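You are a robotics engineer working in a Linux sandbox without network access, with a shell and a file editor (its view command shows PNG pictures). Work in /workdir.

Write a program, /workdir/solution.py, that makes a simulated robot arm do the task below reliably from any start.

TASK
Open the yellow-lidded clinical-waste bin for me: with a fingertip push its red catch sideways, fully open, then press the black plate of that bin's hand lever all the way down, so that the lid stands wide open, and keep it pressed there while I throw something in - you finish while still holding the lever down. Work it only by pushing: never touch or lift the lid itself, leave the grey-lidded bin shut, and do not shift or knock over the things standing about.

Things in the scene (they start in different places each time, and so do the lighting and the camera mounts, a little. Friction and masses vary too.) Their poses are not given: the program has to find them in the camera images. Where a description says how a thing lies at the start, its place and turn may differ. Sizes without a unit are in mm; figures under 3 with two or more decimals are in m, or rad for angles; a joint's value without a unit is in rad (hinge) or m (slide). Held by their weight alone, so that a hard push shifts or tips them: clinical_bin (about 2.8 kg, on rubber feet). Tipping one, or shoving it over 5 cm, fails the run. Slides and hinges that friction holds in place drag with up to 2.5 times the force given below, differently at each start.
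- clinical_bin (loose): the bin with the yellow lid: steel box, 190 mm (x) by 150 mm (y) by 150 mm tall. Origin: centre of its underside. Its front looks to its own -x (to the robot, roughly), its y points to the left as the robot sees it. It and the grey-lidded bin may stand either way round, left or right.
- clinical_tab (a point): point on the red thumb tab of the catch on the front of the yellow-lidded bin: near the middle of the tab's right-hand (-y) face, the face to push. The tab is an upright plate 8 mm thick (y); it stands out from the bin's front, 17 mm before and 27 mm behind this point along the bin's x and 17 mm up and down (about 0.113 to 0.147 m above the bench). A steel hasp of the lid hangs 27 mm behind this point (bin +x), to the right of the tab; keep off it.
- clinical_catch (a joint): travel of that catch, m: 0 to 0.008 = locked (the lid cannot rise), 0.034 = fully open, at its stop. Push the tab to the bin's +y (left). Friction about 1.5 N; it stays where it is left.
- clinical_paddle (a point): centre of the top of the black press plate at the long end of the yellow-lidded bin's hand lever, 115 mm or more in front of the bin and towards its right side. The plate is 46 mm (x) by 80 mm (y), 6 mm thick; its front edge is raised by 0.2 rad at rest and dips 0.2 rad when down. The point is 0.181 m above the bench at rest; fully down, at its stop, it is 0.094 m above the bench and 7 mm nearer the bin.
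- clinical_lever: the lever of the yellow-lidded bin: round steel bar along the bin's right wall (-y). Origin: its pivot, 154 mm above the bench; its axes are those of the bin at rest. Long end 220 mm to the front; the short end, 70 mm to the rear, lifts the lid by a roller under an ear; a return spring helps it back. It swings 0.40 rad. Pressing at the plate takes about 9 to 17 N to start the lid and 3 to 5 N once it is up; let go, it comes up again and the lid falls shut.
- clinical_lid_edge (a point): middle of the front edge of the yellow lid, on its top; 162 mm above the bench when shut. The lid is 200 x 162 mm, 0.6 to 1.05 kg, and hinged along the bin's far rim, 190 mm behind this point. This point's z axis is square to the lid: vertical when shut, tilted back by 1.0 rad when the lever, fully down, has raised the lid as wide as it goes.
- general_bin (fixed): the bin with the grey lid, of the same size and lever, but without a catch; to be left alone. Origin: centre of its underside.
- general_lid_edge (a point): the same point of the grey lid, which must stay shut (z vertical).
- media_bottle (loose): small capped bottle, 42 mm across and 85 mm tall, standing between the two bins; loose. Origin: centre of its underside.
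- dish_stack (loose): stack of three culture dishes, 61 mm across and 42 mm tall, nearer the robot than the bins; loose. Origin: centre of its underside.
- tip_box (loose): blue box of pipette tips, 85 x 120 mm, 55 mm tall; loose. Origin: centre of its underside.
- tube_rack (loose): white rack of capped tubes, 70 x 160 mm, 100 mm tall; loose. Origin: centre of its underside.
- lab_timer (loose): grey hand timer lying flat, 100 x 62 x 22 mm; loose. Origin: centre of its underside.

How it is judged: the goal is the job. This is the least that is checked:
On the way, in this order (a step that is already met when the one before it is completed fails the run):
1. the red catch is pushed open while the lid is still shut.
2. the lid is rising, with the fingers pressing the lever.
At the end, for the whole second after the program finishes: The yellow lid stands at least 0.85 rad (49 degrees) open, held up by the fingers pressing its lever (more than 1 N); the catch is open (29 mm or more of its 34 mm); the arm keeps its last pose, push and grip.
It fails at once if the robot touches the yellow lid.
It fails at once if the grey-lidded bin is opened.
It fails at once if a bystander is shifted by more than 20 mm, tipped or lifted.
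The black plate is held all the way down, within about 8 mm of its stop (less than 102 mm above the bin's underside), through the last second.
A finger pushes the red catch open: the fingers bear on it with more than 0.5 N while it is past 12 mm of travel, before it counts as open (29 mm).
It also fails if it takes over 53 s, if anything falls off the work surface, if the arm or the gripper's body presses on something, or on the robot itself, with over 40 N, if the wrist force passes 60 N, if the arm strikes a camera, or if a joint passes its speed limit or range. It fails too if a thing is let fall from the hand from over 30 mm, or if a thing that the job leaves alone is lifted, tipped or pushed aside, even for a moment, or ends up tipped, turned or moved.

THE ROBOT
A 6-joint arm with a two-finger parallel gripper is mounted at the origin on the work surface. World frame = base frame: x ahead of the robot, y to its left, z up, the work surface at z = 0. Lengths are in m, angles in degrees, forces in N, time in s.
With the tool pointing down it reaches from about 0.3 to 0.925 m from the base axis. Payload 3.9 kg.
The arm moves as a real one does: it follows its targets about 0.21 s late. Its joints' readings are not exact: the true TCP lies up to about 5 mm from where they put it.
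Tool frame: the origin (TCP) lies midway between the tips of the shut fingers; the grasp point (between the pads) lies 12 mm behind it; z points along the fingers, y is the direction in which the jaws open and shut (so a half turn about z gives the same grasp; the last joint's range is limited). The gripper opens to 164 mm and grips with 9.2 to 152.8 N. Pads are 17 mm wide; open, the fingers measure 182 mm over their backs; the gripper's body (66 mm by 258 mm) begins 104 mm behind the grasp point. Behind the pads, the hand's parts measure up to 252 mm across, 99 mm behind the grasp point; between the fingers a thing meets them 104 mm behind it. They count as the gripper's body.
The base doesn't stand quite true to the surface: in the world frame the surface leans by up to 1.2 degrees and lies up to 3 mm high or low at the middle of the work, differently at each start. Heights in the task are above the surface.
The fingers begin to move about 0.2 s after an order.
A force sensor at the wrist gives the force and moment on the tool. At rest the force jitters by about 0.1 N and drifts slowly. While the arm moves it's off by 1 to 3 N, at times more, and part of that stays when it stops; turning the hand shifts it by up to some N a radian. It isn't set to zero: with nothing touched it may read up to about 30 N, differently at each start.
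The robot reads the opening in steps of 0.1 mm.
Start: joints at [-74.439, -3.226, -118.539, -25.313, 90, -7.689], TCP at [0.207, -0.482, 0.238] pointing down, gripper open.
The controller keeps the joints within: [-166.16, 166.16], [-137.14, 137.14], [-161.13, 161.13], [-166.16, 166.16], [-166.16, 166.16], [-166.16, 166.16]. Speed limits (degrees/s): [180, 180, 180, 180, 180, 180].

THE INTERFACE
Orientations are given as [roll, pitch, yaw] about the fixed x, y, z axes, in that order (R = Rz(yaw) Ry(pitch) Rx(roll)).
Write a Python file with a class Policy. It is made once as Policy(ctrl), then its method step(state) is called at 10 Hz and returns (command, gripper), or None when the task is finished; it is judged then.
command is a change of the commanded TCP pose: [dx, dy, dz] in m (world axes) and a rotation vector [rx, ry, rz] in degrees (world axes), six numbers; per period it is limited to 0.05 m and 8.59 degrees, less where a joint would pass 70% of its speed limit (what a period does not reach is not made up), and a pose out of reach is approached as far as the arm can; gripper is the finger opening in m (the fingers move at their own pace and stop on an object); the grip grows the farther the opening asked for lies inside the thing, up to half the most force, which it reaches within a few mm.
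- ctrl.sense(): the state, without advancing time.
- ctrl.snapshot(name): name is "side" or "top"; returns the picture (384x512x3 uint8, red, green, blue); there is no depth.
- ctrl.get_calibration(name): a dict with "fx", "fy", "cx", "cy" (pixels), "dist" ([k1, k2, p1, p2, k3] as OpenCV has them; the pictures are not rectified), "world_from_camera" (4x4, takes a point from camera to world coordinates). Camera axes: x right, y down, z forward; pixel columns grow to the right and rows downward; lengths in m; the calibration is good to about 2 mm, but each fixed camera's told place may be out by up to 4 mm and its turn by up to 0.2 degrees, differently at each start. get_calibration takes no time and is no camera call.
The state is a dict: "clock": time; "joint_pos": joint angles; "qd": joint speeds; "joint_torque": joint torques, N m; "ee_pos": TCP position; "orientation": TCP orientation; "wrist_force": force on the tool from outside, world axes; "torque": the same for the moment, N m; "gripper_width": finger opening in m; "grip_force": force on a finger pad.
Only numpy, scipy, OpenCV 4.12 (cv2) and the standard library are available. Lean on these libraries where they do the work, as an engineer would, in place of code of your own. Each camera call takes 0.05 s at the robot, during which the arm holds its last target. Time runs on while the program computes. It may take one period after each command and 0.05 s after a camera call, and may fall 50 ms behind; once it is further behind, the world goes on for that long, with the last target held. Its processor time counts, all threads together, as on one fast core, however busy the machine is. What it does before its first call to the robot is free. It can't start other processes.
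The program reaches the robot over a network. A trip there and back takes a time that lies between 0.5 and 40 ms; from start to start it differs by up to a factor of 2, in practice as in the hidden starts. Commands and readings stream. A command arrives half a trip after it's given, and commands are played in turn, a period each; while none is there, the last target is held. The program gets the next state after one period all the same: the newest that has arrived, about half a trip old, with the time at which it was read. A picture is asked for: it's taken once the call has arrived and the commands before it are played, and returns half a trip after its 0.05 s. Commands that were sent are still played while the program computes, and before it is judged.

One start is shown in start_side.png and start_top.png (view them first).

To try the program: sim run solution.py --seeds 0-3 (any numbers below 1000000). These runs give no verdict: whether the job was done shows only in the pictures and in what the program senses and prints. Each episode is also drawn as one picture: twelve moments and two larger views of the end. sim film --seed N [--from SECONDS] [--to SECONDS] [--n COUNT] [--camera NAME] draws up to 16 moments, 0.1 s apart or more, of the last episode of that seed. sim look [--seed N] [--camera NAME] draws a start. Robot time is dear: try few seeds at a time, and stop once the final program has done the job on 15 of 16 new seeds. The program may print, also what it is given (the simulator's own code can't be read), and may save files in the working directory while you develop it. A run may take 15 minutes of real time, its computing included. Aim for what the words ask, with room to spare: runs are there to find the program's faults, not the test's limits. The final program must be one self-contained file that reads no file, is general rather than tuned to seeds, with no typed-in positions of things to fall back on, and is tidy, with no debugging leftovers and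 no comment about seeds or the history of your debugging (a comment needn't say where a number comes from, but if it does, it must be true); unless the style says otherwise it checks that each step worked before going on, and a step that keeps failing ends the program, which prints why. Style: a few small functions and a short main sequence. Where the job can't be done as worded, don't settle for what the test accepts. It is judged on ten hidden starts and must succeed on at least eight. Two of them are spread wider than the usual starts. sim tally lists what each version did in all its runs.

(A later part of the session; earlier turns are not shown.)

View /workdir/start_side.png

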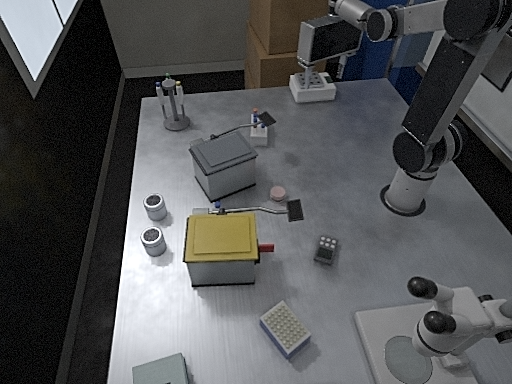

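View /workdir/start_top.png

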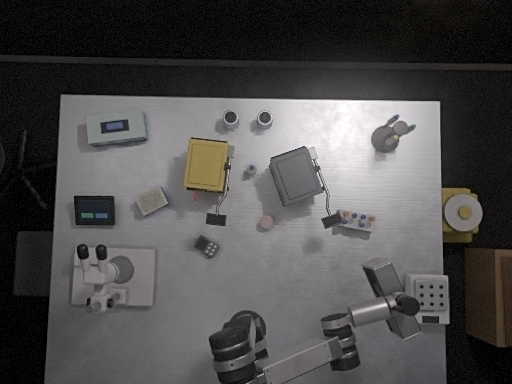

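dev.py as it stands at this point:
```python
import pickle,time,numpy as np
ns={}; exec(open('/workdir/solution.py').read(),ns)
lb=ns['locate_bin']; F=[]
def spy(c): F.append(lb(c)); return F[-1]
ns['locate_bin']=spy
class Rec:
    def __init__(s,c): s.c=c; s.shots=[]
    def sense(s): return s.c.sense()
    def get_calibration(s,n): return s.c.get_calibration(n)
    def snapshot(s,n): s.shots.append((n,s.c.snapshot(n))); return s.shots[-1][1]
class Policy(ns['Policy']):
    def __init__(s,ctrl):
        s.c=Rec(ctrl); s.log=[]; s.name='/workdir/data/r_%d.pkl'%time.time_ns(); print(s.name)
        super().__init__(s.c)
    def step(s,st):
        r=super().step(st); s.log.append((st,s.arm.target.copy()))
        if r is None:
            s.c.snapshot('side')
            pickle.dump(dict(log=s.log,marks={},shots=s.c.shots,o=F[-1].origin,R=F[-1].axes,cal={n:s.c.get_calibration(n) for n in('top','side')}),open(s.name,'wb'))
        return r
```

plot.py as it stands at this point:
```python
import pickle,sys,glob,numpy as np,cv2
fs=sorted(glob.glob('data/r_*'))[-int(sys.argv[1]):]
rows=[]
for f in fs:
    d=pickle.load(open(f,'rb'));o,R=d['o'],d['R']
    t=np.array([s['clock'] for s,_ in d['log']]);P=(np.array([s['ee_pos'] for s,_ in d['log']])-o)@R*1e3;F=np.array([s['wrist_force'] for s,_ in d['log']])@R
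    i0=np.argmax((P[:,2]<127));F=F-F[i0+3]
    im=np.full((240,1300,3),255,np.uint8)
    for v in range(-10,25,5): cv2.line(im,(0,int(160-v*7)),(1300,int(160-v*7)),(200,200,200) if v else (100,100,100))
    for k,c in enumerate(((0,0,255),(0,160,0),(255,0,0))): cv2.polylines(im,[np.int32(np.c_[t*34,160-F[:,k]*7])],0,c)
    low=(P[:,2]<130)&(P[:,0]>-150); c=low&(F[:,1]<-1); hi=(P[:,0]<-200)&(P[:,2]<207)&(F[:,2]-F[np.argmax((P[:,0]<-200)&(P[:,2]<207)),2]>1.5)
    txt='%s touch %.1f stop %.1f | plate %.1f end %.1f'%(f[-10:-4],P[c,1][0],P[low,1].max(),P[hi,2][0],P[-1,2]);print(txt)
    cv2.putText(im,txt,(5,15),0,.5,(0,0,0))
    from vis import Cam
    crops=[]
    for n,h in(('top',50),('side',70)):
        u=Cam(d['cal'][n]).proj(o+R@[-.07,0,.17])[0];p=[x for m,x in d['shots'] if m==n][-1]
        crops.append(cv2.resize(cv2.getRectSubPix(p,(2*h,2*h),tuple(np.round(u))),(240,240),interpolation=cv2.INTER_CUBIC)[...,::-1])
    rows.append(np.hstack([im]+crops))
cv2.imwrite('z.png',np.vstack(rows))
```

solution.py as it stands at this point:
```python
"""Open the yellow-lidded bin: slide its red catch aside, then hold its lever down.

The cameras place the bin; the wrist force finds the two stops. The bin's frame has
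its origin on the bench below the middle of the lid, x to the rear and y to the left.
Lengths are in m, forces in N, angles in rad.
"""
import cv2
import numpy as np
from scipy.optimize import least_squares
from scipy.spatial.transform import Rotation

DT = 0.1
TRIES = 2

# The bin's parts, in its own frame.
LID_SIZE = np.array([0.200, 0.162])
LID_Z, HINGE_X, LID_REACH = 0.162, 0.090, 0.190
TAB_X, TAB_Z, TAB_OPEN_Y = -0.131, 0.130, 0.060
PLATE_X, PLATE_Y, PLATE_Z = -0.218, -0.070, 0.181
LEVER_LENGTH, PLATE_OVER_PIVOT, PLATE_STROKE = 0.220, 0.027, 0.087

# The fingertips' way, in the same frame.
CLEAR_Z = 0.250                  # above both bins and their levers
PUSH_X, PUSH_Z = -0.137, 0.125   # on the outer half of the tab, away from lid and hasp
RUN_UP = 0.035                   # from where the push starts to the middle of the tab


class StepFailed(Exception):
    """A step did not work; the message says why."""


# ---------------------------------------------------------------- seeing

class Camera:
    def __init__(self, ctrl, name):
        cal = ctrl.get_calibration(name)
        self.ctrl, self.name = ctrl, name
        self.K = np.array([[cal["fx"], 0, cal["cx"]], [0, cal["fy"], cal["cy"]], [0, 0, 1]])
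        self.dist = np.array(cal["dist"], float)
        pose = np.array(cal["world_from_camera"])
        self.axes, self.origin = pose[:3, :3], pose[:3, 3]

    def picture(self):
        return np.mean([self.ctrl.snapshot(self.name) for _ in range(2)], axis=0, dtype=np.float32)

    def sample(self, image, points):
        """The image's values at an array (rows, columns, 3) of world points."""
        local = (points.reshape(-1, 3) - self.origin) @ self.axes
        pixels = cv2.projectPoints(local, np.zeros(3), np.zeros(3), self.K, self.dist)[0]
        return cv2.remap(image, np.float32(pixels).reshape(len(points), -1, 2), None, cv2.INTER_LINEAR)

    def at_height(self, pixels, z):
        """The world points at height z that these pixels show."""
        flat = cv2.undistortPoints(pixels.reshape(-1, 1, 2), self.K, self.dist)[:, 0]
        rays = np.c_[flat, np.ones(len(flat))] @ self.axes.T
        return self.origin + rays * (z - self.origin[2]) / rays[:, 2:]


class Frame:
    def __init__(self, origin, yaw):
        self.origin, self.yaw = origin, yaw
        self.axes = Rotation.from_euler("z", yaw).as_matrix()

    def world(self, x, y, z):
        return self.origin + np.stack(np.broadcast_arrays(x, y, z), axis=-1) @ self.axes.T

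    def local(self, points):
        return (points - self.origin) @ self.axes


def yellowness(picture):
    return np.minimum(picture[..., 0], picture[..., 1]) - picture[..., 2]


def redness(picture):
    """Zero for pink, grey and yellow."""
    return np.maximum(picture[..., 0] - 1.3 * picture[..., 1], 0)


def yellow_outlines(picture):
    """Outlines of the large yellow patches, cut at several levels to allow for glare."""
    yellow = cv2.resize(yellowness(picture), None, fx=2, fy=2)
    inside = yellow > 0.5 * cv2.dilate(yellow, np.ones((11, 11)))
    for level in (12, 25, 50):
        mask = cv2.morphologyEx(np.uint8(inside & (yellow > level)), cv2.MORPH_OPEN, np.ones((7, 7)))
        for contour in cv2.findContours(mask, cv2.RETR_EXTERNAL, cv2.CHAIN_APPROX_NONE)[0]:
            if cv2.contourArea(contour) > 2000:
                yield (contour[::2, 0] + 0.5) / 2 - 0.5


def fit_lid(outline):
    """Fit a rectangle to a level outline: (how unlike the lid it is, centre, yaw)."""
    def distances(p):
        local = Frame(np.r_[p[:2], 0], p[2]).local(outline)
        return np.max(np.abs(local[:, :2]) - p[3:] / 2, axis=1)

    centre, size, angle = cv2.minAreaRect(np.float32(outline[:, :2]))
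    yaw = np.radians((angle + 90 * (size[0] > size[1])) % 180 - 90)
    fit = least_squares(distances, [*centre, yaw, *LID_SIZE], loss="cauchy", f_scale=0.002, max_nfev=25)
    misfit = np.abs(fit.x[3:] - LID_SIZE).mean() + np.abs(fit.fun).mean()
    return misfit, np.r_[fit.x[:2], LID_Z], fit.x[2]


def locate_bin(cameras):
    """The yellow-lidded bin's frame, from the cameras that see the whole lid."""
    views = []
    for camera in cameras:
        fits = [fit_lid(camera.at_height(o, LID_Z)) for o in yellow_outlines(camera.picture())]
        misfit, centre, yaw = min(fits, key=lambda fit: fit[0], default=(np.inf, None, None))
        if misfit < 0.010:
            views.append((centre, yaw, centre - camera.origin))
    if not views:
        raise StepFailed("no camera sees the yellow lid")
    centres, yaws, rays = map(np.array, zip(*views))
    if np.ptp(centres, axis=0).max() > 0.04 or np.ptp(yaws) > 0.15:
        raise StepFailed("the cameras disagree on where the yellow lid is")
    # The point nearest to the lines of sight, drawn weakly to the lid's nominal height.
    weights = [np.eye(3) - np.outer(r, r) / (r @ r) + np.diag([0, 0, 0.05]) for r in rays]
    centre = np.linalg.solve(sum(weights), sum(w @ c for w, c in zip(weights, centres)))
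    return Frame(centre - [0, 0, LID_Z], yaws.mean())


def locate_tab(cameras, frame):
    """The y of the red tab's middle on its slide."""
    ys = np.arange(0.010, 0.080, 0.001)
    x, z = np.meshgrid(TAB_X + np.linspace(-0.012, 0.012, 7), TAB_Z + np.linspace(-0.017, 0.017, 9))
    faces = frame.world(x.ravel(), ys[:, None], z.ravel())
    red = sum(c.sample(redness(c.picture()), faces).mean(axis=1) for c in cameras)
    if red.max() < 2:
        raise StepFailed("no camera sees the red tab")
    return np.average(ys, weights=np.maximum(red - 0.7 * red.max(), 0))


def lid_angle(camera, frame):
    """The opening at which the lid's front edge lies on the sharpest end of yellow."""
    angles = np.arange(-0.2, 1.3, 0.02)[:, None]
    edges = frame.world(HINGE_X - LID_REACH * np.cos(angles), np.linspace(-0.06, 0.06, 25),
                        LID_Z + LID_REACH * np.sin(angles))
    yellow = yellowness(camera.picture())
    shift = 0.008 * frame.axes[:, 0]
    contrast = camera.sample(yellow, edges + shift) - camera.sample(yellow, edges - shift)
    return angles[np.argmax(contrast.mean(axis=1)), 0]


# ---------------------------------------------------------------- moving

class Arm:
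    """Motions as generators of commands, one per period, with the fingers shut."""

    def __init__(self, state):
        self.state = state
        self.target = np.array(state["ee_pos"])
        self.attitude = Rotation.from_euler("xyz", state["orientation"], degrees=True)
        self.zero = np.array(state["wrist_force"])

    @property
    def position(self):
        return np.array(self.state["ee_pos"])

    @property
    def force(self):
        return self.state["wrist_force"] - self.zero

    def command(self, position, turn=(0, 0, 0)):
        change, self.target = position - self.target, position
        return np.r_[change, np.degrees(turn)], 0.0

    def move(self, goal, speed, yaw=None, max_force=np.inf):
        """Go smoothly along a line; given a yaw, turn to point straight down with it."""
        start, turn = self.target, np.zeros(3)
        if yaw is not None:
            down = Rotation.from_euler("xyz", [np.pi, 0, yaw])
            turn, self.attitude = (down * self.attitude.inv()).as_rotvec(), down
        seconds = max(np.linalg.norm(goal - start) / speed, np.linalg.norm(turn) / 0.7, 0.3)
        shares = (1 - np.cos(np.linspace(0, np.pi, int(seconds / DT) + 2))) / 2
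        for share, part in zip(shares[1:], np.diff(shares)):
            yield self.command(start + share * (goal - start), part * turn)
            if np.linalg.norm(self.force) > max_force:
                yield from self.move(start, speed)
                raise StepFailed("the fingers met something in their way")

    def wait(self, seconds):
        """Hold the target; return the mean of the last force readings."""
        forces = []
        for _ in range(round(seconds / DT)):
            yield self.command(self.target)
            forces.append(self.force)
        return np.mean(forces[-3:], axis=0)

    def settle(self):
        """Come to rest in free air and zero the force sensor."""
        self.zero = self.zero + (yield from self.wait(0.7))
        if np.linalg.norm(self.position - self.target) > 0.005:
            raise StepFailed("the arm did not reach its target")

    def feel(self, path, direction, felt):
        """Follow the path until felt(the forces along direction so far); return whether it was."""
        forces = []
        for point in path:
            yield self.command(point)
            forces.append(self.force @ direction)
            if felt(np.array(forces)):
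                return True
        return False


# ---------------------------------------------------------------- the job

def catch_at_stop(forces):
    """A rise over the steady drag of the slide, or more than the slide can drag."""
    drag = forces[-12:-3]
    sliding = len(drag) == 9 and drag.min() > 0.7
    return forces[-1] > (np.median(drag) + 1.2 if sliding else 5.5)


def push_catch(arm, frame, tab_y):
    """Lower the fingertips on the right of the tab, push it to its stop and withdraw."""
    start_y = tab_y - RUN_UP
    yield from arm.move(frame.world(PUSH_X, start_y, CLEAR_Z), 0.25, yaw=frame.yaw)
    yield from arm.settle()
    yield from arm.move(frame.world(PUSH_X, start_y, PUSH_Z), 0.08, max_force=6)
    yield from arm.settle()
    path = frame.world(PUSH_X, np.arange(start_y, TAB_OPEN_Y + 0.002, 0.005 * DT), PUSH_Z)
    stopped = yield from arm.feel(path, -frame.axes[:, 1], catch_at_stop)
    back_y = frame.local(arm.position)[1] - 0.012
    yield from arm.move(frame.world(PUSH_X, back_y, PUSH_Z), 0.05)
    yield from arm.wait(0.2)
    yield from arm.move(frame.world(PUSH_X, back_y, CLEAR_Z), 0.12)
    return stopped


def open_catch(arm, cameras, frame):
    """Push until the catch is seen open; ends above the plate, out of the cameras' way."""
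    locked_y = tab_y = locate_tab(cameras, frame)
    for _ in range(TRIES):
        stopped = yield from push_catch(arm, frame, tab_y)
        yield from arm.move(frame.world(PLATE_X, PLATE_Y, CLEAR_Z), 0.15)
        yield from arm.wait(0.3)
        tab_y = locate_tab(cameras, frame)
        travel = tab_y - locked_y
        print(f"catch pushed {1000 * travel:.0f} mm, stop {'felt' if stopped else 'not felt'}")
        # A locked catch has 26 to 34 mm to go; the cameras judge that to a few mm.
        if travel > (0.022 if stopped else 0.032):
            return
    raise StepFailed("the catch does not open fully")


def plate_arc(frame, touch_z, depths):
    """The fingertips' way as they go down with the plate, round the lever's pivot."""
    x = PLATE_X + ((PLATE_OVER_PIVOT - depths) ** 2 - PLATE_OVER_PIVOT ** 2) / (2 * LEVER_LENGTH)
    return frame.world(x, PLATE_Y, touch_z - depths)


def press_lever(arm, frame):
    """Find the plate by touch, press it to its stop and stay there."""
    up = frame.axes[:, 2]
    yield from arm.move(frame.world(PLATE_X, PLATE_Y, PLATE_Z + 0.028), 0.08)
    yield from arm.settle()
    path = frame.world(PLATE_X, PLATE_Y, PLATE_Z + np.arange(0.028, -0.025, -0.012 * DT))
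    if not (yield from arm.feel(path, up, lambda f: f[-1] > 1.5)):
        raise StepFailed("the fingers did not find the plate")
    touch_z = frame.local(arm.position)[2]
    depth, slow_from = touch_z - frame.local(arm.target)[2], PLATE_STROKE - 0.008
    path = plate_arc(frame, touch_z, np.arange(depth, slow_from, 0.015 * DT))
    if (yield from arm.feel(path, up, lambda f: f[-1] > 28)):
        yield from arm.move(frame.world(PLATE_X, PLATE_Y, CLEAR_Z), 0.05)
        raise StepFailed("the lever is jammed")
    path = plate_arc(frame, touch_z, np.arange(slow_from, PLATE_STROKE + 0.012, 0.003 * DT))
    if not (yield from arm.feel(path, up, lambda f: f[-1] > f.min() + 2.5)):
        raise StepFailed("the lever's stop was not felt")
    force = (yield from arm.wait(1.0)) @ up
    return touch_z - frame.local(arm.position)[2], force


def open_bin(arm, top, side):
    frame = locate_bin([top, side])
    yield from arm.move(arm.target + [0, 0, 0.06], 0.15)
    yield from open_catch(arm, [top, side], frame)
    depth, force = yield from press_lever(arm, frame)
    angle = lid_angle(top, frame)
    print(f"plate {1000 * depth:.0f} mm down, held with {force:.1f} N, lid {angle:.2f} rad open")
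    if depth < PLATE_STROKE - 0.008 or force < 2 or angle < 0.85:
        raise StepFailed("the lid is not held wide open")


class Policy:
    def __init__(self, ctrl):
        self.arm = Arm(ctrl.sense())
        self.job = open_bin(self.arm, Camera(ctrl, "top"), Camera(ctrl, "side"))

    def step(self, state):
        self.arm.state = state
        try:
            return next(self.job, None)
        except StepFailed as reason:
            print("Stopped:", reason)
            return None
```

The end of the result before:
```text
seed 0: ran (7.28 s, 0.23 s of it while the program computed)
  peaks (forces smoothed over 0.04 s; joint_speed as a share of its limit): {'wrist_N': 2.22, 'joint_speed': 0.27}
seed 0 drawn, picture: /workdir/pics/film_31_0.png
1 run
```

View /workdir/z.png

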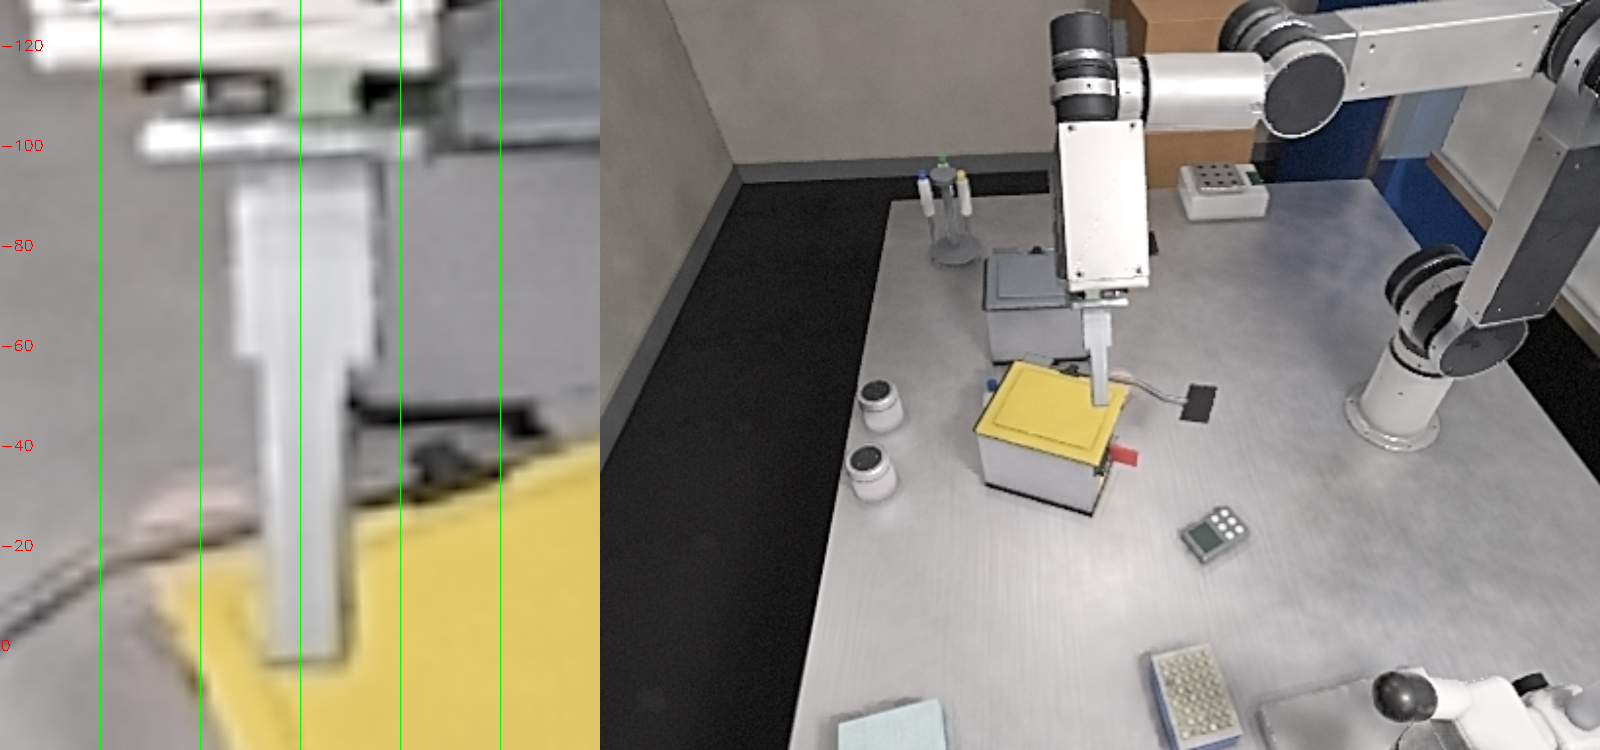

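```bash
cd /workdir; python3 - <<'E'
s=open('solution.py').read()
a=s.index('def push_catch'); b=s.index('class Policy')
s=s[:a]+'''def withdraw(arm, frame, speed):
    """Rise clear and wait above the plate, where the cameras see lid and tab."""
    yield from arm.move(frame.world(*frame.local(arm.target)[:2], CLEAR_Z), speed)
    yield from arm.move(frame.world(PLATE_X, PLATE_Y, CLEAR_Z), 0.15)
    yield from arm.wait(0.3)


def open_catch(arm, cameras, frame, locked_y):
    """Lower the fingertips on the right of the tab and push it to its stop."""
    start_y = locate_tab(cameras, frame) - RUN_UP
    yield from arm.move(frame.world(PUSH_X, start_y, CLEAR_Z), 0.25, yaw=frame.yaw)
    yield from arm.settle()
    yield from arm.move(frame.world(PUSH_X, start_y, PUSH_Z), 0.08, max_force=6)
    yield from arm.settle()
    path = frame.world(PUSH_X, np.arange(start_y, TAB_OPEN_Y + 0.002, 0.005 * DT), PUSH_Z)
    stopped = yield from arm.feel(path, -frame.axes[:, 1], catch_at_stop)
    yield from arm.move(frame.world(PUSH_X, frame.local(arm.position)[1] - 0.012, PUSH_Z), 0.05)
    yield from arm.wait(0.2)
    yield from withdraw(arm, frame, 0.12)
    travel = locate_tab(cameras, frame) - locked_y
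    print(f"catch pushed {1000 * travel:.0f} mm, stop {'felt' if stopped else 'not felt'}")
    # A locked catch has 26 to 34 mm to go; the cameras judge that to a few mm.
    if travel < (0.021 if stopped else 0.032):
        raise StepFailed("the catch is not fully open")


def plate_arc(frame, touch_z, depths):
    """The fingertips' way as they go down with the plate, round the lever's pivot."""
    x = PLATE_X + ((PLATE_OVER_PIVOT - depths) ** 2 - PLATE_OVER_PIVOT ** 2) / (2 * LEVER_LENGTH)
    return frame.world(x, PLATE_Y, touch_z - depths)


def press_lever(arm, frame):
    """Find the plate by touch, press it to its stop, the last part slowly, and stay there."""
    up = frame.axes[:, 2]
    path = frame.world(PLATE_X, PLATE_Y, PLATE_Z + np.arange(0.028, -0.025, -0.012 * DT))
    yield from arm.move(path[0], 0.08)
    yield from arm.settle()
    if not (yield from arm.feel(path, up, lambda f: f[-1] > 1.5)):
        raise StepFailed("the fingers did not find the plate")
    touch_z = frame.local(arm.position)[2]
    start, nearly_down = touch_z - frame.local(arm.target)[2], PLATE_STROKE - 0.008
    path = plate_arc(frame, touch_z, np.arange(start, nearly_down, 0.015 * DT))
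    if (yield from arm.feel(path, up, lambda f: f[-1] > 28)):
        raise StepFailed("the lever is jammed")
    path = plate_arc(frame, touch_z, np.arange(nearly_down, PLATE_STROKE + 0.012, 0.003 * DT))
    if not (yield from arm.feel(path, up, lambda f: f[-1] > f.min() + 2.5)):
        raise StepFailed("the lever's stop was not felt")
    force = (yield from arm.wait(1.0)) @ up
    depth = touch_z - frame.local(arm.position)[2]
    print(f"plate {1000 * depth:.0f} mm down, held with {force:.1f} N")
    if depth < nearly_down or force < 2:
        raise StepFailed("the plate is not held at its stop")


def persist(arm, cameras, frame, step):
    """Do step(frame); if it fails, withdraw, find the bin afresh and retry. Returns the frame."""
    for tries_left in reversed(range(TRIES)):
        try:
            yield from step(frame)
            return frame
        except StepFailed as reason:
            yield from withdraw(arm, frame, 0.06)
            if not tries_left:
                raise
            print("Trying again:", reason)
            frame = locate_bin(cameras)


def open_bin(arm, top, side):
    cameras = [top, side]
    frame = locate_bin(cameras)
    locked_y = locate_tab(cameras, frame)
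    yield from arm.move(arm.target + [0, 0, 0.06], 0.15)
    frame = yield from persist(arm, cameras, frame, lambda f: open_catch(arm, cameras, f, locked_y))
    frame = yield from persist(arm, cameras, frame, lambda f: press_lever(arm, f))
    angle = lid_angle(top, frame)
    print(f"lid {angle:.2f} rad open")
    if angle < 0.85:
        raise StepFailed("the lever is down, but the lid is not seen wide open")


'''+s[b:]
s=s.replace('''                yield from self.move(start, speed)
''','')
s=s.replace('''        self.state = state
        self.target = np.array(state["ee_pos"])
        self.attitude = Rotation.from_euler("xyz", state["orientation"], degrees=True)
        self.zero = np.array(state["wrist_force"])
''','''        self.state = state
        self.zero = np.array(state["wrist_force"])
        self.take_pose()

    def take_pose(self):
        """Count the commands from the pose in which the arm rests."""
        self.target = self.position
        self.attitude = Rotation.from_euler("xyz", self.state["orientation"], degrees=True)
''')
s=s.replace('''> 0.005:
            raise''','''> 0.005:
            self.take_pose()
            raise''')
s=s.replace('''        if np.linalg.norm(self.position''','''        if np.linalg.norm(self.position''')
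s=s.replace("red.max() < 2","red.max() < 1")
s=s.replace("    locked_y = locate_tab(cameras, frame)\n    yield from arm.move(arm.target + [0, 0, 0.06], 0.15)\n","    locked_y = locate_tab(cameras, frame)\n    yield from arm.move(arm.target + [0, 0, 0.06], 0.15)\n")
open('solution.py','w').write(s)
E
cat > fault.py <<'E'
ns={}; exec(open('/workdir/solution.py').read(),ns)
real=ns['catch_at_stop']; done=[]
def early(f):
    if not done and (f>0.8).sum()>20: done.append(1); return True
    return real(f)
ns['catch_at_stop']=early
Policy=ns['Policy']
E
sim run fault.py --seeds 19
```

```bash
cd /workdir; sim run dev.py --seeds 9,12,17,21 2>&1 | grep -v drawn; python3 plot.py 4
```

View /workdir/z.png

```text
seed 19: ran (45.66 s)
  peaks (forces smoothed over 0.04 s; joint_speed as a share of its limit): {'wrist_N': 19.87, 'joint_speed': 0.22}
  printed:
    catch pushed 10 mm, stop felt
    Trying again: the catch is not fully open
    catch pushed 26 mm, stop felt
    plate 86 mm down, held with 14.0 N
    lid 0.98 rad open
seed 19 drawn, picture: /workdir/pics/film_32_19.png
1 run
```

```text
seed 9: ran (32.83 s)
  peaks (forces smoothed over 0.04 s; joint_speed as a share of its limit): {'wrist_N': 17.17, 'joint_speed': 0.22}
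  printed:
    /workdir/data/r_1799217507778123404.pkl
    catch pushed 31 mm, stop felt
    plate 86 mm down, held with 10.9 N
    lid 1.02 rad open
seed 12: ran (33.62 s)
  peaks (forces smoothed over 0.04 s; joint_speed as a share of its limit): {'wrist_N': 12.25, 'joint_speed': 0.25}
  printed:
    /workdir/data/r_1799217507791983133.pkl
    catch pushed 29 mm, stop felt
    plate 85 mm down, held with 11.3 N
    lid 1.00 rad open
seed 17: ran (36.88 s)
  peaks (forces smoothed over 0.04 s; joint_speed as a share of its limit): {'wrist_N': 15.02, 'joint_speed': 0.27}
  printed:
    /workdir/data/r_1799217507777835664.pkl
    catch pushed 34 mm, stop felt
    plate 89 mm down, held with 10.8 N
    lid 0.98 rad open
seed 21: ran (35.28 s)
  peaks (forces smoothed over 0.04 s; joint_speed as a share of its limit): {'wrist_N': 15.88, 'joint_speed': 0.32}
  printed:
    /workdir/data/r_1799217507776685004.pkl
    catch pushed 27 mm, stop felt
    plate 86 mm down, held with 9.2 N
    lid 1.04 rad open
4 run
685004 touch 10.3 stop 39.2 | plate 182.3 end 96.1
835664 touch 7.8 stop 42.3 | plate 180.8 end 91.8
123404 touch 9.6 stop 40.7 | plate 196.4 end 109.5
983133 touch 12.5 stop 40.9 | plate 183.7 end 98.5
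```

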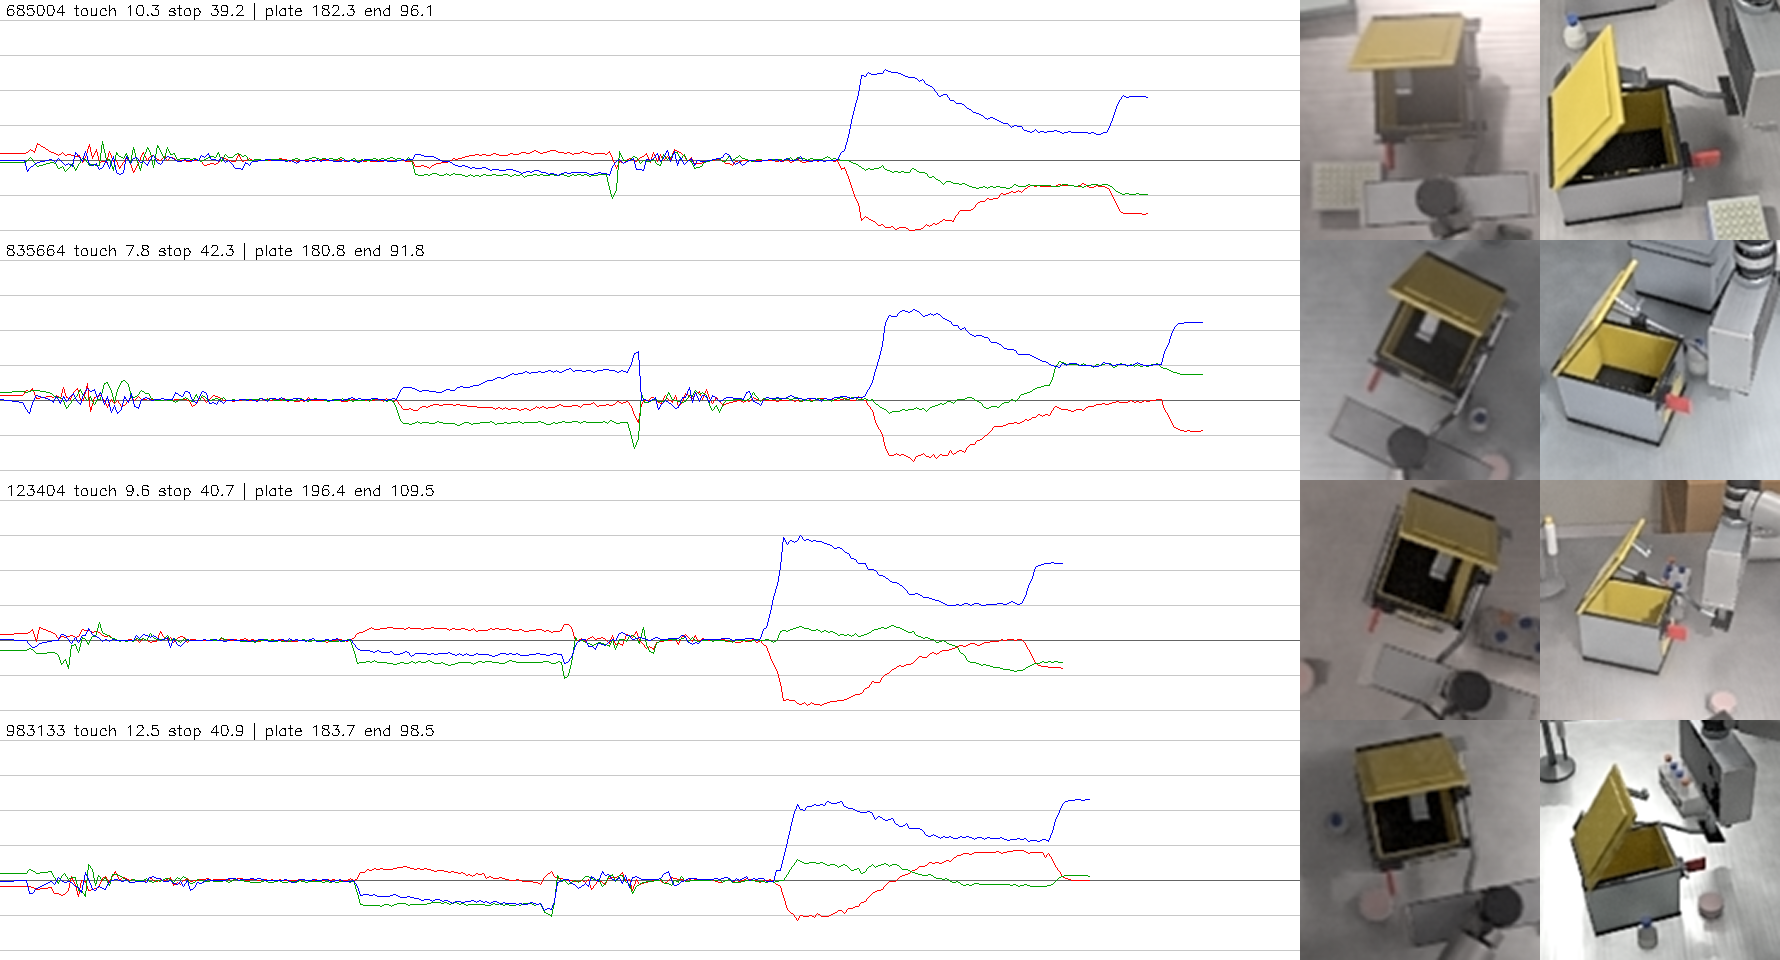

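```bash
cd /workdir; cat > wts.py <<'E'
import pickle,glob,numpy as np
src=open('solution.py').read()
np.set_printoptions(precision=1,suppress=True,linewidth=200)
for w in (0.05,0.2,0.5,2):
    ns={};exec(src.replace('0, 0, 0.05]','0, 0, %g]'%w),ns);ys=[];zs=[];fl=[]
    for f in sorted(glob.glob('data/r_*'))[1:]:
        d=pickle.load(open(f,'rb'))
        class C:
            def snapshot(s,n): return [x for m,x in d['shots'] if m==n][0]
            def get_calibration(s,n): return d['cal'][n]
        fr=ns['locate_bin']([ns['Camera'](C(),n) for n in('top','side')])
        P=fr.local(np.array([s['ee_pos'] for s,_ in d['log']]))*1e3;F=np.array([s['wrist_force'] for s,_ in d['log']])@fr.axes
        low=(P[:,2]<140)&(P[:,0]>-150);ys.append(P[low,1].max());zs.append(P[-1,2])
        k=np.argmax(np.where(low,P[:,1],-99));fy=-F[:,1];fl.append(max(fy[i]-np.median(fy[i-11:i-2]) for i in range(k-40,k-6)))
    print(w,np.array(ys),np.std(ys).round(1),np.array(zs),np.std(zs).round(1))
print(np.round(fl,2)*10)
E
python3 wts.py
```

```text
0.05 [41.6 35.2 44.5 38.6 39.3 42.3 40.6 40.9] 2.6 [ 99.   97.2  94.2 104.3  96.1  91.8 109.5  98.5] 5.3
0.2 [41.8 35.8 43.9 38.3 39.5 42.9 39.2 41. ] 2.5 [ 99.6  98.3  92.7 102.   97.2  94.4 106.3  98.8] 4.0
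0.5 [41.8 36.1 43.5 38.1 39.6 43.2 38.3 41.1] 2.5 [ 99.9  99.   91.7 100.7  97.8  96.  104.2  99. ] 3.4
2 [41.9 36.4 43.1 37.9 39.6 43.5 37.4 41.1] 2.5 [100.2  99.6  90.8  99.6  98.3  97.3 102.3  99.2] 3.2
[2.7 2.8 3.3 2.7 3.5 3.  3.8 3.7]
```

```bash
cd /workdir; sed -i 's/0, 0, 0.05\]/0, 0, 0.5]/; s/drawn weakly to/drawn towards/; s/np.median(drag) + 1.2/np.median(drag) + 0.9/; s/TAB_OPEN_Y + 0.002/TAB_OPEN_Y - 0.007/; s/np.arange(0.028, -0.025/np.arange(0.030, -0.025/' solution.py; cat solution.py; sim run solution.py --seeds 100-107
```

```text
"""Open the yellow-lidded bin: slide its red catch aside, then hold its lever down.

The cameras place the bin; the wrist force finds the two stops. The bin's frame has
its origin on the bench below the middle of the lid, x to the rear and y to the left.
Lengths are in m, forces in N, angles in rad.
"""
import cv2
import numpy as np
from scipy.optimize import least_squares
from scipy.spatial.transform import Rotation

DT = 0.1
TRIES = 2

# The bin's parts, in its own frame.
LID_SIZE = np.array([0.200, 0.162])
LID_Z, HINGE_X, LID_REACH = 0.162, 0.090, 0.190
TAB_X, TAB_Z, TAB_OPEN_Y = -0.131, 0.130, 0.060
PLATE_X, PLATE_Y, PLATE_Z = -0.218, -0.070, 0.181
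LEVER_LENGTH, PLATE_OVER_PIVOT, PLATE_STROKE = 0.220, 0.027, 0.087

# The fingertips' way, in the same frame.
CLEAR_Z = 0.250                  # above both bins and their levers
PUSH_X, PUSH_Z = -0.137, 0.125   # on the outer half of the tab, away from lid and hasp
RUN_UP = 0.035                   # from where the push starts to the middle of the tab


class StepFailed(Exception):
    """A step did not work; the message says why."""


# ---------------------------------------------------------------- seeing

class Camera:
    def __init__(self, ctrl, name):
        cal = ctrl.get_calibration(name)
        self.ctrl, self.name = ctrl, name
        self.K = np.array([[cal["fx"], 0, cal["cx"]], [0, cal["fy"], cal["cy"]], [0, 0, 1]])
        self.dist = np.array(cal["dist"], float)
        pose = np.array(cal["world_from_camera"])
        self.axes, self.origin = pose[:3, :3], pose[:3, 3]

    def picture(self):
        return np.mean([self.ctrl.snapshot(self.name) for _ in range(2)], axis=0, dtype=np.float32)

    def sample(self, image, points):
        """The image's values at an array (rows, columns, 3) of world points."""
        local = (points.reshape(-1, 3) - self.origin) @ self.axes
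        pixels = cv2.projectPoints(local, np.zeros(3), np.zeros(3), self.K, self.dist)[0]
        return cv2.remap(image, np.float32(pixels).reshape(len(points), -1, 2), None, cv2.INTER_LINEAR)

    def at_height(self, pixels, z):
        """The world points at height z that these pixels show."""
        flat = cv2.undistortPoints(pixels.reshape(-1, 1, 2), self.K, self.dist)[:, 0]
        rays = np.c_[flat, np.ones(len(flat))] @ self.axes.T
        return self.origin + rays * (z - self.origin[2]) / rays[:, 2:]


class Frame:
    def __init__(self, origin, yaw):
        self.origin, self.yaw = origin, yaw
        self.axes = Rotation.from_euler("z", yaw).as_matrix()

    def world(self, x, y, z):
        return self.origin + np.stack(np.broadcast_arrays(x, y, z), axis=-1) @ self.axes.T

    def local(self, points):
        return (points - self.origin) @ self.axes


def yellowness(picture):
    return np.minimum(picture[..., 0], picture[..., 1]) - picture[..., 2]


def redness(picture):
    """Zero for pink, grey and yellow."""
    return np.maximum(picture[..., 0] - 1.3 * picture[..., 1], 0)


def yellow_outlines(picture):
    """Outlines of the large yellow patches, cut at several levels to allow for glare."""
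    yellow = cv2.resize(yellowness(picture), None, fx=2, fy=2)
    inside = yellow > 0.5 * cv2.dilate(yellow, np.ones((11, 11)))
    for level in (12, 25, 50):
        mask = cv2.morphologyEx(np.uint8(inside & (yellow > level)), cv2.MORPH_OPEN, np.ones((7, 7)))
        for contour in cv2.findContours(mask, cv2.RETR_EXTERNAL, cv2.CHAIN_APPROX_NONE)[0]:
            if cv2.contourArea(contour) > 2000:
                yield (contour[::2, 0] + 0.5) / 2 - 0.5


def fit_lid(outline):
    """Fit a rectangle to a level outline: (how unlike the lid it is, centre, yaw)."""
    def distances(p):
        local = Frame(np.r_[p[:2], 0], p[2]).local(outline)
        return np.max(np.abs(local[:, :2]) - p[3:] / 2, axis=1)

    centre, size, angle = cv2.minAreaRect(np.float32(outline[:, :2]))
    yaw = np.radians((angle + 90 * (size[0] > size[1])) % 180 - 90)
    fit = least_squares(distances, [*centre, yaw, *LID_SIZE], loss="cauchy", f_scale=0.002, max_nfev=25)
    misfit = np.abs(fit.x[3:] - LID_SIZE).mean() + np.abs(fit.fun).mean()
    return misfit, np.r_[fit.x[:2], LID_Z], fit.x[2]


def locate_bin(cameras):
    """The yellow-lidded bin's frame, from the cameras that see the whole lid."""
    views = []
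    for camera in cameras:
        fits = [fit_lid(camera.at_height(o, LID_Z)) for o in yellow_outlines(camera.picture())]
        misfit, centre, yaw = min(fits, key=lambda fit: fit[0], default=(np.inf, None, None))
        if misfit < 0.010:
            views.append((centre, yaw, centre - camera.origin))
    if not views:
        raise StepFailed("no camera sees the yellow lid")
    centres, yaws, rays = map(np.array, zip(*views))
    if np.ptp(centres, axis=0).max() > 0.04 or np.ptp(yaws) > 0.15:
        raise StepFailed("the cameras disagree on where the yellow lid is")
    # The point nearest to the lines of sight, drawn towards the lid's nominal height.
    weights = [np.eye(3) - np.outer(r, r) / (r @ r) + np.diag([0, 0, 0.5]) for r in rays]
    centre = np.linalg.solve(sum(weights), sum(w @ c for w, c in zip(weights, centres)))
    return Frame(centre - [0, 0, LID_Z], yaws.mean())


def locate_tab(cameras, frame):
    """The y of the red tab's middle on its slide."""
    ys = np.arange(0.010, 0.080, 0.001)
    x, z = np.meshgrid(TAB_X + np.linspace(-0.012, 0.012, 7), TAB_Z + np.linspace(-0.017, 0.017, 9))
    faces = frame.world(x.ravel(), ys[:, None], z.ravel())
    red = sum(c.sample(redness(c.picture()), faces).mean(axis=1) for c in cameras)
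    if red.max() < 1:
        raise StepFailed("no camera sees the red tab")
    return np.average(ys, weights=np.maximum(red - 0.7 * red.max(), 0))


def lid_angle(camera, frame):
    """The opening at which the lid's front edge lies on the sharpest end of yellow."""
    angles = np.arange(-0.2, 1.3, 0.02)[:, None]
    edges = frame.world(HINGE_X - LID_REACH * np.cos(angles), np.linspace(-0.06, 0.06, 25),
                        LID_Z + LID_REACH * np.sin(angles))
    yellow = yellowness(camera.picture())
    shift = 0.008 * frame.axes[:, 0]
    contrast = camera.sample(yellow, edges + shift) - camera.sample(yellow, edges - shift)
    return angles[np.argmax(contrast.mean(axis=1)), 0]


# ---------------------------------------------------------------- moving

class Arm:
    """Motions as generators of commands, one per period, with the fingers shut."""

    def __init__(self, state):
        self.state = state
        self.zero = np.array(state["wrist_force"])
        self.take_pose()

    def take_pose(self):
        """Count the commands from the pose in which the arm rests."""
        self.target = self.position
        self.attitude = Rotation.from_euler("xyz", self.state["orientation"], degrees=True)

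    @property
    def position(self):
        return np.array(self.state["ee_pos"])

    @property
    def force(self):
        return self.state["wrist_force"] - self.zero

    def command(self, position, turn=(0, 0, 0)):
        change, self.target = position - self.target, position
        return np.r_[change, np.degrees(turn)], 0.0

    def move(self, goal, speed, yaw=None, max_force=np.inf):
        """Go smoothly along a line; given a yaw, turn to point straight down with it."""
        start, turn = self.target, np.zeros(3)
        if yaw is not None:
            down = Rotation.from_euler("xyz", [np.pi, 0, yaw])
            turn, self.attitude = (down * self.attitude.inv()).as_rotvec(), down
        seconds = max(np.linalg.norm(goal - start) / speed, np.linalg.norm(turn) / 0.7, 0.3)
        shares = (1 - np.cos(np.linspace(0, np.pi, int(seconds / DT) + 2))) / 2
        for share, part in zip(shares[1:], np.diff(shares)):
            yield self.command(start + share * (goal - start), part * turn)
            if np.linalg.norm(self.force) > max_force:
                raise StepFailed("the fingers met something in their way")

    def wait(self, seconds):
        """Hold the target; return the mean of the last force readings."""
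        forces = []
        for _ in range(round(seconds / DT)):
            yield self.command(self.target)
            forces.append(self.force)
        return np.mean(forces[-3:], axis=0)

    def settle(self):
        """Come to rest in free air and zero the force sensor."""
        self.zero = self.zero + (yield from self.wait(0.7))
        if np.linalg.norm(self.position - self.target) > 0.005:
            self.take_pose()
            raise StepFailed("the arm did not reach its target")

    def feel(self, path, direction, felt):
        """Follow the path until felt(the forces along direction so far); return whether it was."""
        forces = []
        for point in path:
            yield self.command(point)
            forces.append(self.force @ direction)
            if felt(np.array(forces)):
                return True
        return False


# ---------------------------------------------------------------- the job

def catch_at_stop(forces):
    """A rise over the steady drag of the slide, or more than the slide can drag."""
    drag = forces[-12:-3]
    sliding = len(drag) == 9 and drag.min() > 0.7
    return forces[-1] > (np.median(drag) + 0.9 if sliding else 5.5)


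def withdraw(arm, frame, speed):
    """Rise clear and wait above the plate, where the cameras see lid and tab."""
    yield from arm.move(frame.world(*frame.local(arm.target)[:2], CLEAR_Z), speed)
    yield from arm.move(frame.world(PLATE_X, PLATE_Y, CLEAR_Z), 0.15)
    yield from arm.wait(0.3)


def open_catch(arm, cameras, frame, locked_y):
    """Lower the fingertips on the right of the tab and push it to its stop."""
    start_y = locate_tab(cameras, frame) - RUN_UP
    yield from arm.move(frame.world(PUSH_X, start_y, CLEAR_Z), 0.25, yaw=frame.yaw)
    yield from arm.settle()
    yield from arm.move(frame.world(PUSH_X, start_y, PUSH_Z), 0.08, max_force=6)
    yield from arm.settle()
    path = frame.world(PUSH_X, np.arange(start_y, TAB_OPEN_Y - 0.007, 0.005 * DT), PUSH_Z)
    stopped = yield from arm.feel(path, -frame.axes[:, 1], catch_at_stop)
    yield from arm.move(frame.world(PUSH_X, frame.local(arm.position)[1] - 0.012, PUSH_Z), 0.05)
    yield from arm.wait(0.2)
    yield from withdraw(arm, frame, 0.12)
    travel = locate_tab(cameras, frame) - locked_y
    print(f"catch pushed {1000 * travel:.0f} mm, stop {'felt' if stopped else 'not felt'}")
    # A locked catch has 26 to 34 mm to go; the cameras judge that to a few mm.
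    if travel < (0.021 if stopped else 0.032):
        raise StepFailed("the catch is not fully open")


def plate_arc(frame, touch_z, depths):
    """The fingertips' way as they go down with the plate, round the lever's pivot."""
    x = PLATE_X + ((PLATE_OVER_PIVOT - depths) ** 2 - PLATE_OVER_PIVOT ** 2) / (2 * LEVER_LENGTH)
    return frame.world(x, PLATE_Y, touch_z - depths)


def press_lever(arm, frame):
    """Find the plate by touch, press it to its stop, the last part slowly, and stay there."""
    up = frame.axes[:, 2]
    path = frame.world(PLATE_X, PLATE_Y, PLATE_Z + np.arange(0.030, -0.025, -0.012 * DT))
    yield from arm.move(path[0], 0.08)
    yield from arm.settle()
    if not (yield from arm.feel(path, up, lambda f: f[-1] > 1.5)):
        raise StepFailed("the fingers did not find the plate")
    touch_z = frame.local(arm.position)[2]
    start, nearly_down = touch_z - frame.local(arm.target)[2], PLATE_STROKE - 0.008
    path = plate_arc(frame, touch_z, np.arange(start, nearly_down, 0.015 * DT))
    if (yield from arm.feel(path, up, lambda f: f[-1] > 28)):
        raise StepFailed("the lever is jammed")
    path = plate_arc(frame, touch_z, np.arange(nearly_down, PLATE_STROKE + 0.012, 0.003 * DT))
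    if not (yield from arm.feel(path, up, lambda f: f[-1] > f.min() + 2.5)):
        raise StepFailed("the lever's stop was not felt")
    force = (yield from arm.wait(1.0)) @ up
    depth = touch_z - frame.local(arm.position)[2]
    print(f"plate {1000 * depth:.0f} mm down, held with {force:.1f} N")
    if depth < nearly_down or force < 2:
        raise StepFailed("the plate is not held at its stop")


def persist(arm, cameras, frame, step):
    """Do step(frame); if it fails, withdraw, find the bin afresh and retry. Returns the frame."""
    for tries_left in reversed(range(TRIES)):
        try:
            yield from step(frame)
            return frame
        except StepFailed as reason:
            yield from withdraw(arm, frame, 0.06)
            if not tries_left:
                raise
            print("Trying again:", reason)
            frame = locate_bin(cameras)


def open_bin(arm, top, side):
    cameras = [top, side]
    frame = locate_bin(cameras)
    locked_y = locate_tab(cameras, frame)
    yield from arm.move(arm.target + [0, 0, 0.06], 0.15)
    frame = yield from persist(arm, cameras, frame, lambda f: open_catch(arm, cameras, f, locked_y))
    frame = yield from persist(arm, cameras, frame, lambda f: press_lever(arm, f))
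    angle = lid_angle(top, frame)
    print(f"lid {angle:.2f} rad open")
    if angle < 0.85:
        raise StepFailed("the lever is down, but the lid is not seen wide open")


class Policy:
    def __init__(self, ctrl):
        self.arm = Arm(ctrl.sense())
        self.job = open_bin(self.arm, Camera(ctrl, "top"), Camera(ctrl, "side"))

    def step(self, state):
        self.arm.state = state
        try:
            return next(self.job, None)
        except StepFailed as reason:
            print("Stopped:", reason)
            return None
seed 100: ran (36.29 s)
  peaks (forces smoothed over 0.04 s; joint_speed as a share of its limit): {'wrist_N': 21.97, 'joint_speed': 0.29}
  printed:
    catch pushed 32 mm, stop felt
    plate 88 mm down, held with 10.9 N
    lid 1.00 rad open
seed 101: ran (35.14 s)
  peaks (forces smoothed over 0.04 s; joint_speed as a share of its limit): {'wrist_N': 19.19, 'joint_speed': 0.23}
  printed:
    catch pushed 32 mm, stop felt
    plate 86 mm down, held with 12.6 N
    lid 0.98 rad open
seed 102: ran (35.99 s)
  peaks (forces smoothed over 0.04 s; joint_speed as a share of its limit): {'wrist_N': 13.86, 'joint_speed': 0.33}
  printed:
    catch pushed 31 mm, stop felt
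    plate 86 mm down, held with 11.0 N
    lid 1.02 rad open
seed 103: ran (47.37 s)
  peaks (forces smoothed over 0.04 s; joint_speed as a share of its limit): {'wrist_N': 34.59, 'joint_speed': 0.19}
  printed:
    catch pushed 32 mm, stop felt
    plate 76 mm down, held with 30.7 N
    Trying again: the plate is not held at its stop
    plate 76 mm down, held with 31.1 N
    Stopped: the plate is not held at its stop
seed 104: ran (35.0 s)
  peaks (forces smoothed over 0.04 s; joint_speed as a share of its limit): {'wrist_N': 13.88, 'joint_speed': 0.3}
  printed:
    catch pushed 26 mm, stop felt
    plate 89 mm down, held with 9.2 N
    lid 1.02 rad open
seed 105: ran (36.25 s)
  peaks (forces smoothed over 0.04 s; joint_speed as a share of its limit): {'wrist_N': 18.81, 'joint_speed': 0.34}
  printed:
    catch pushed 29 mm, stop felt
    plate 86 mm down, held with 11.9 N
    lid 1.06 rad open
seed 106: ran (36.23 s)
  peaks (forces smoothed over 0.04 s; joint_speed as a share of its limit): {'wrist_N': 16.37, 'joint_speed': 0.18}
  printed:
    catch pushed 33 mm, stop felt
    plate 86 mm down, held with 12.0 N
    lid 1.00 rad open
seed 107: ran (35.0 s)
  peaks (forces smoothed over 0.04 s; joint_speed as a share of its limit): {'wrist_N': 15.23, 'joint_speed': 0.3}
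  printed:
    catch pushed 27 mm, stop felt
    plate 86 mm down, held with 11.7 N
    lid 1.02 rad open
seed 100 drawn, picture: /workdir/pics/film_44_100.png
seed 101 drawn, picture: /workdir/pics/film_44_101.png
seed 102 drawn, picture: /workdir/pics/film_44_102.png
seed 103 drawn, picture: /workdir/pics/film_44_103.png
seed 104 drawn, picture: /workdir/pics/film_44_104.png
seed 105 drawn, picture: /workdir/pics/film_44_105.png
seed 106 drawn, picture: /workdir/pics/film_44_106.png
seed 107 drawn, picture: /workdir/pics/film_44_107.png
8 run
```

View /workdir/pics/film_44_103.png

```bash
cd /workdir; sim film --seed 103 --from 26 --to 32 --n 4 --camera side; sim film --seed 103 --from 26 --to 32 --n 4 --camera top; sim look --seed 103 --camera top;  sim look --seed 103 --camera side
```

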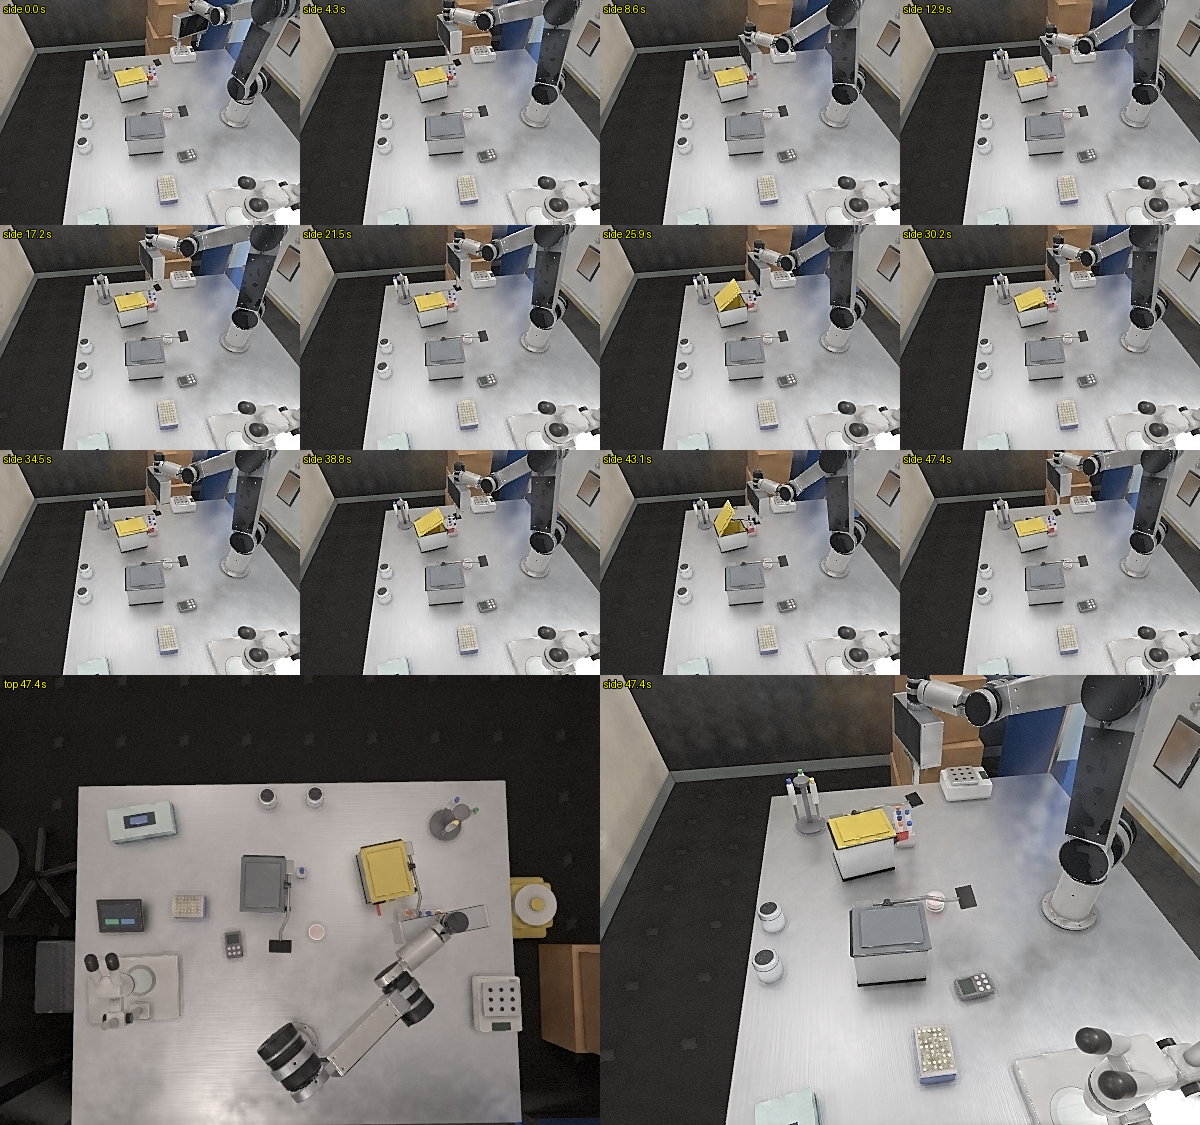

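```text
picture: /workdir/pics/part_0_103.png
picture: /workdir/pics/part_1_103.png
picture: /workdir/pics/look_5.png
picture: /workdir/pics/look_6.png
```

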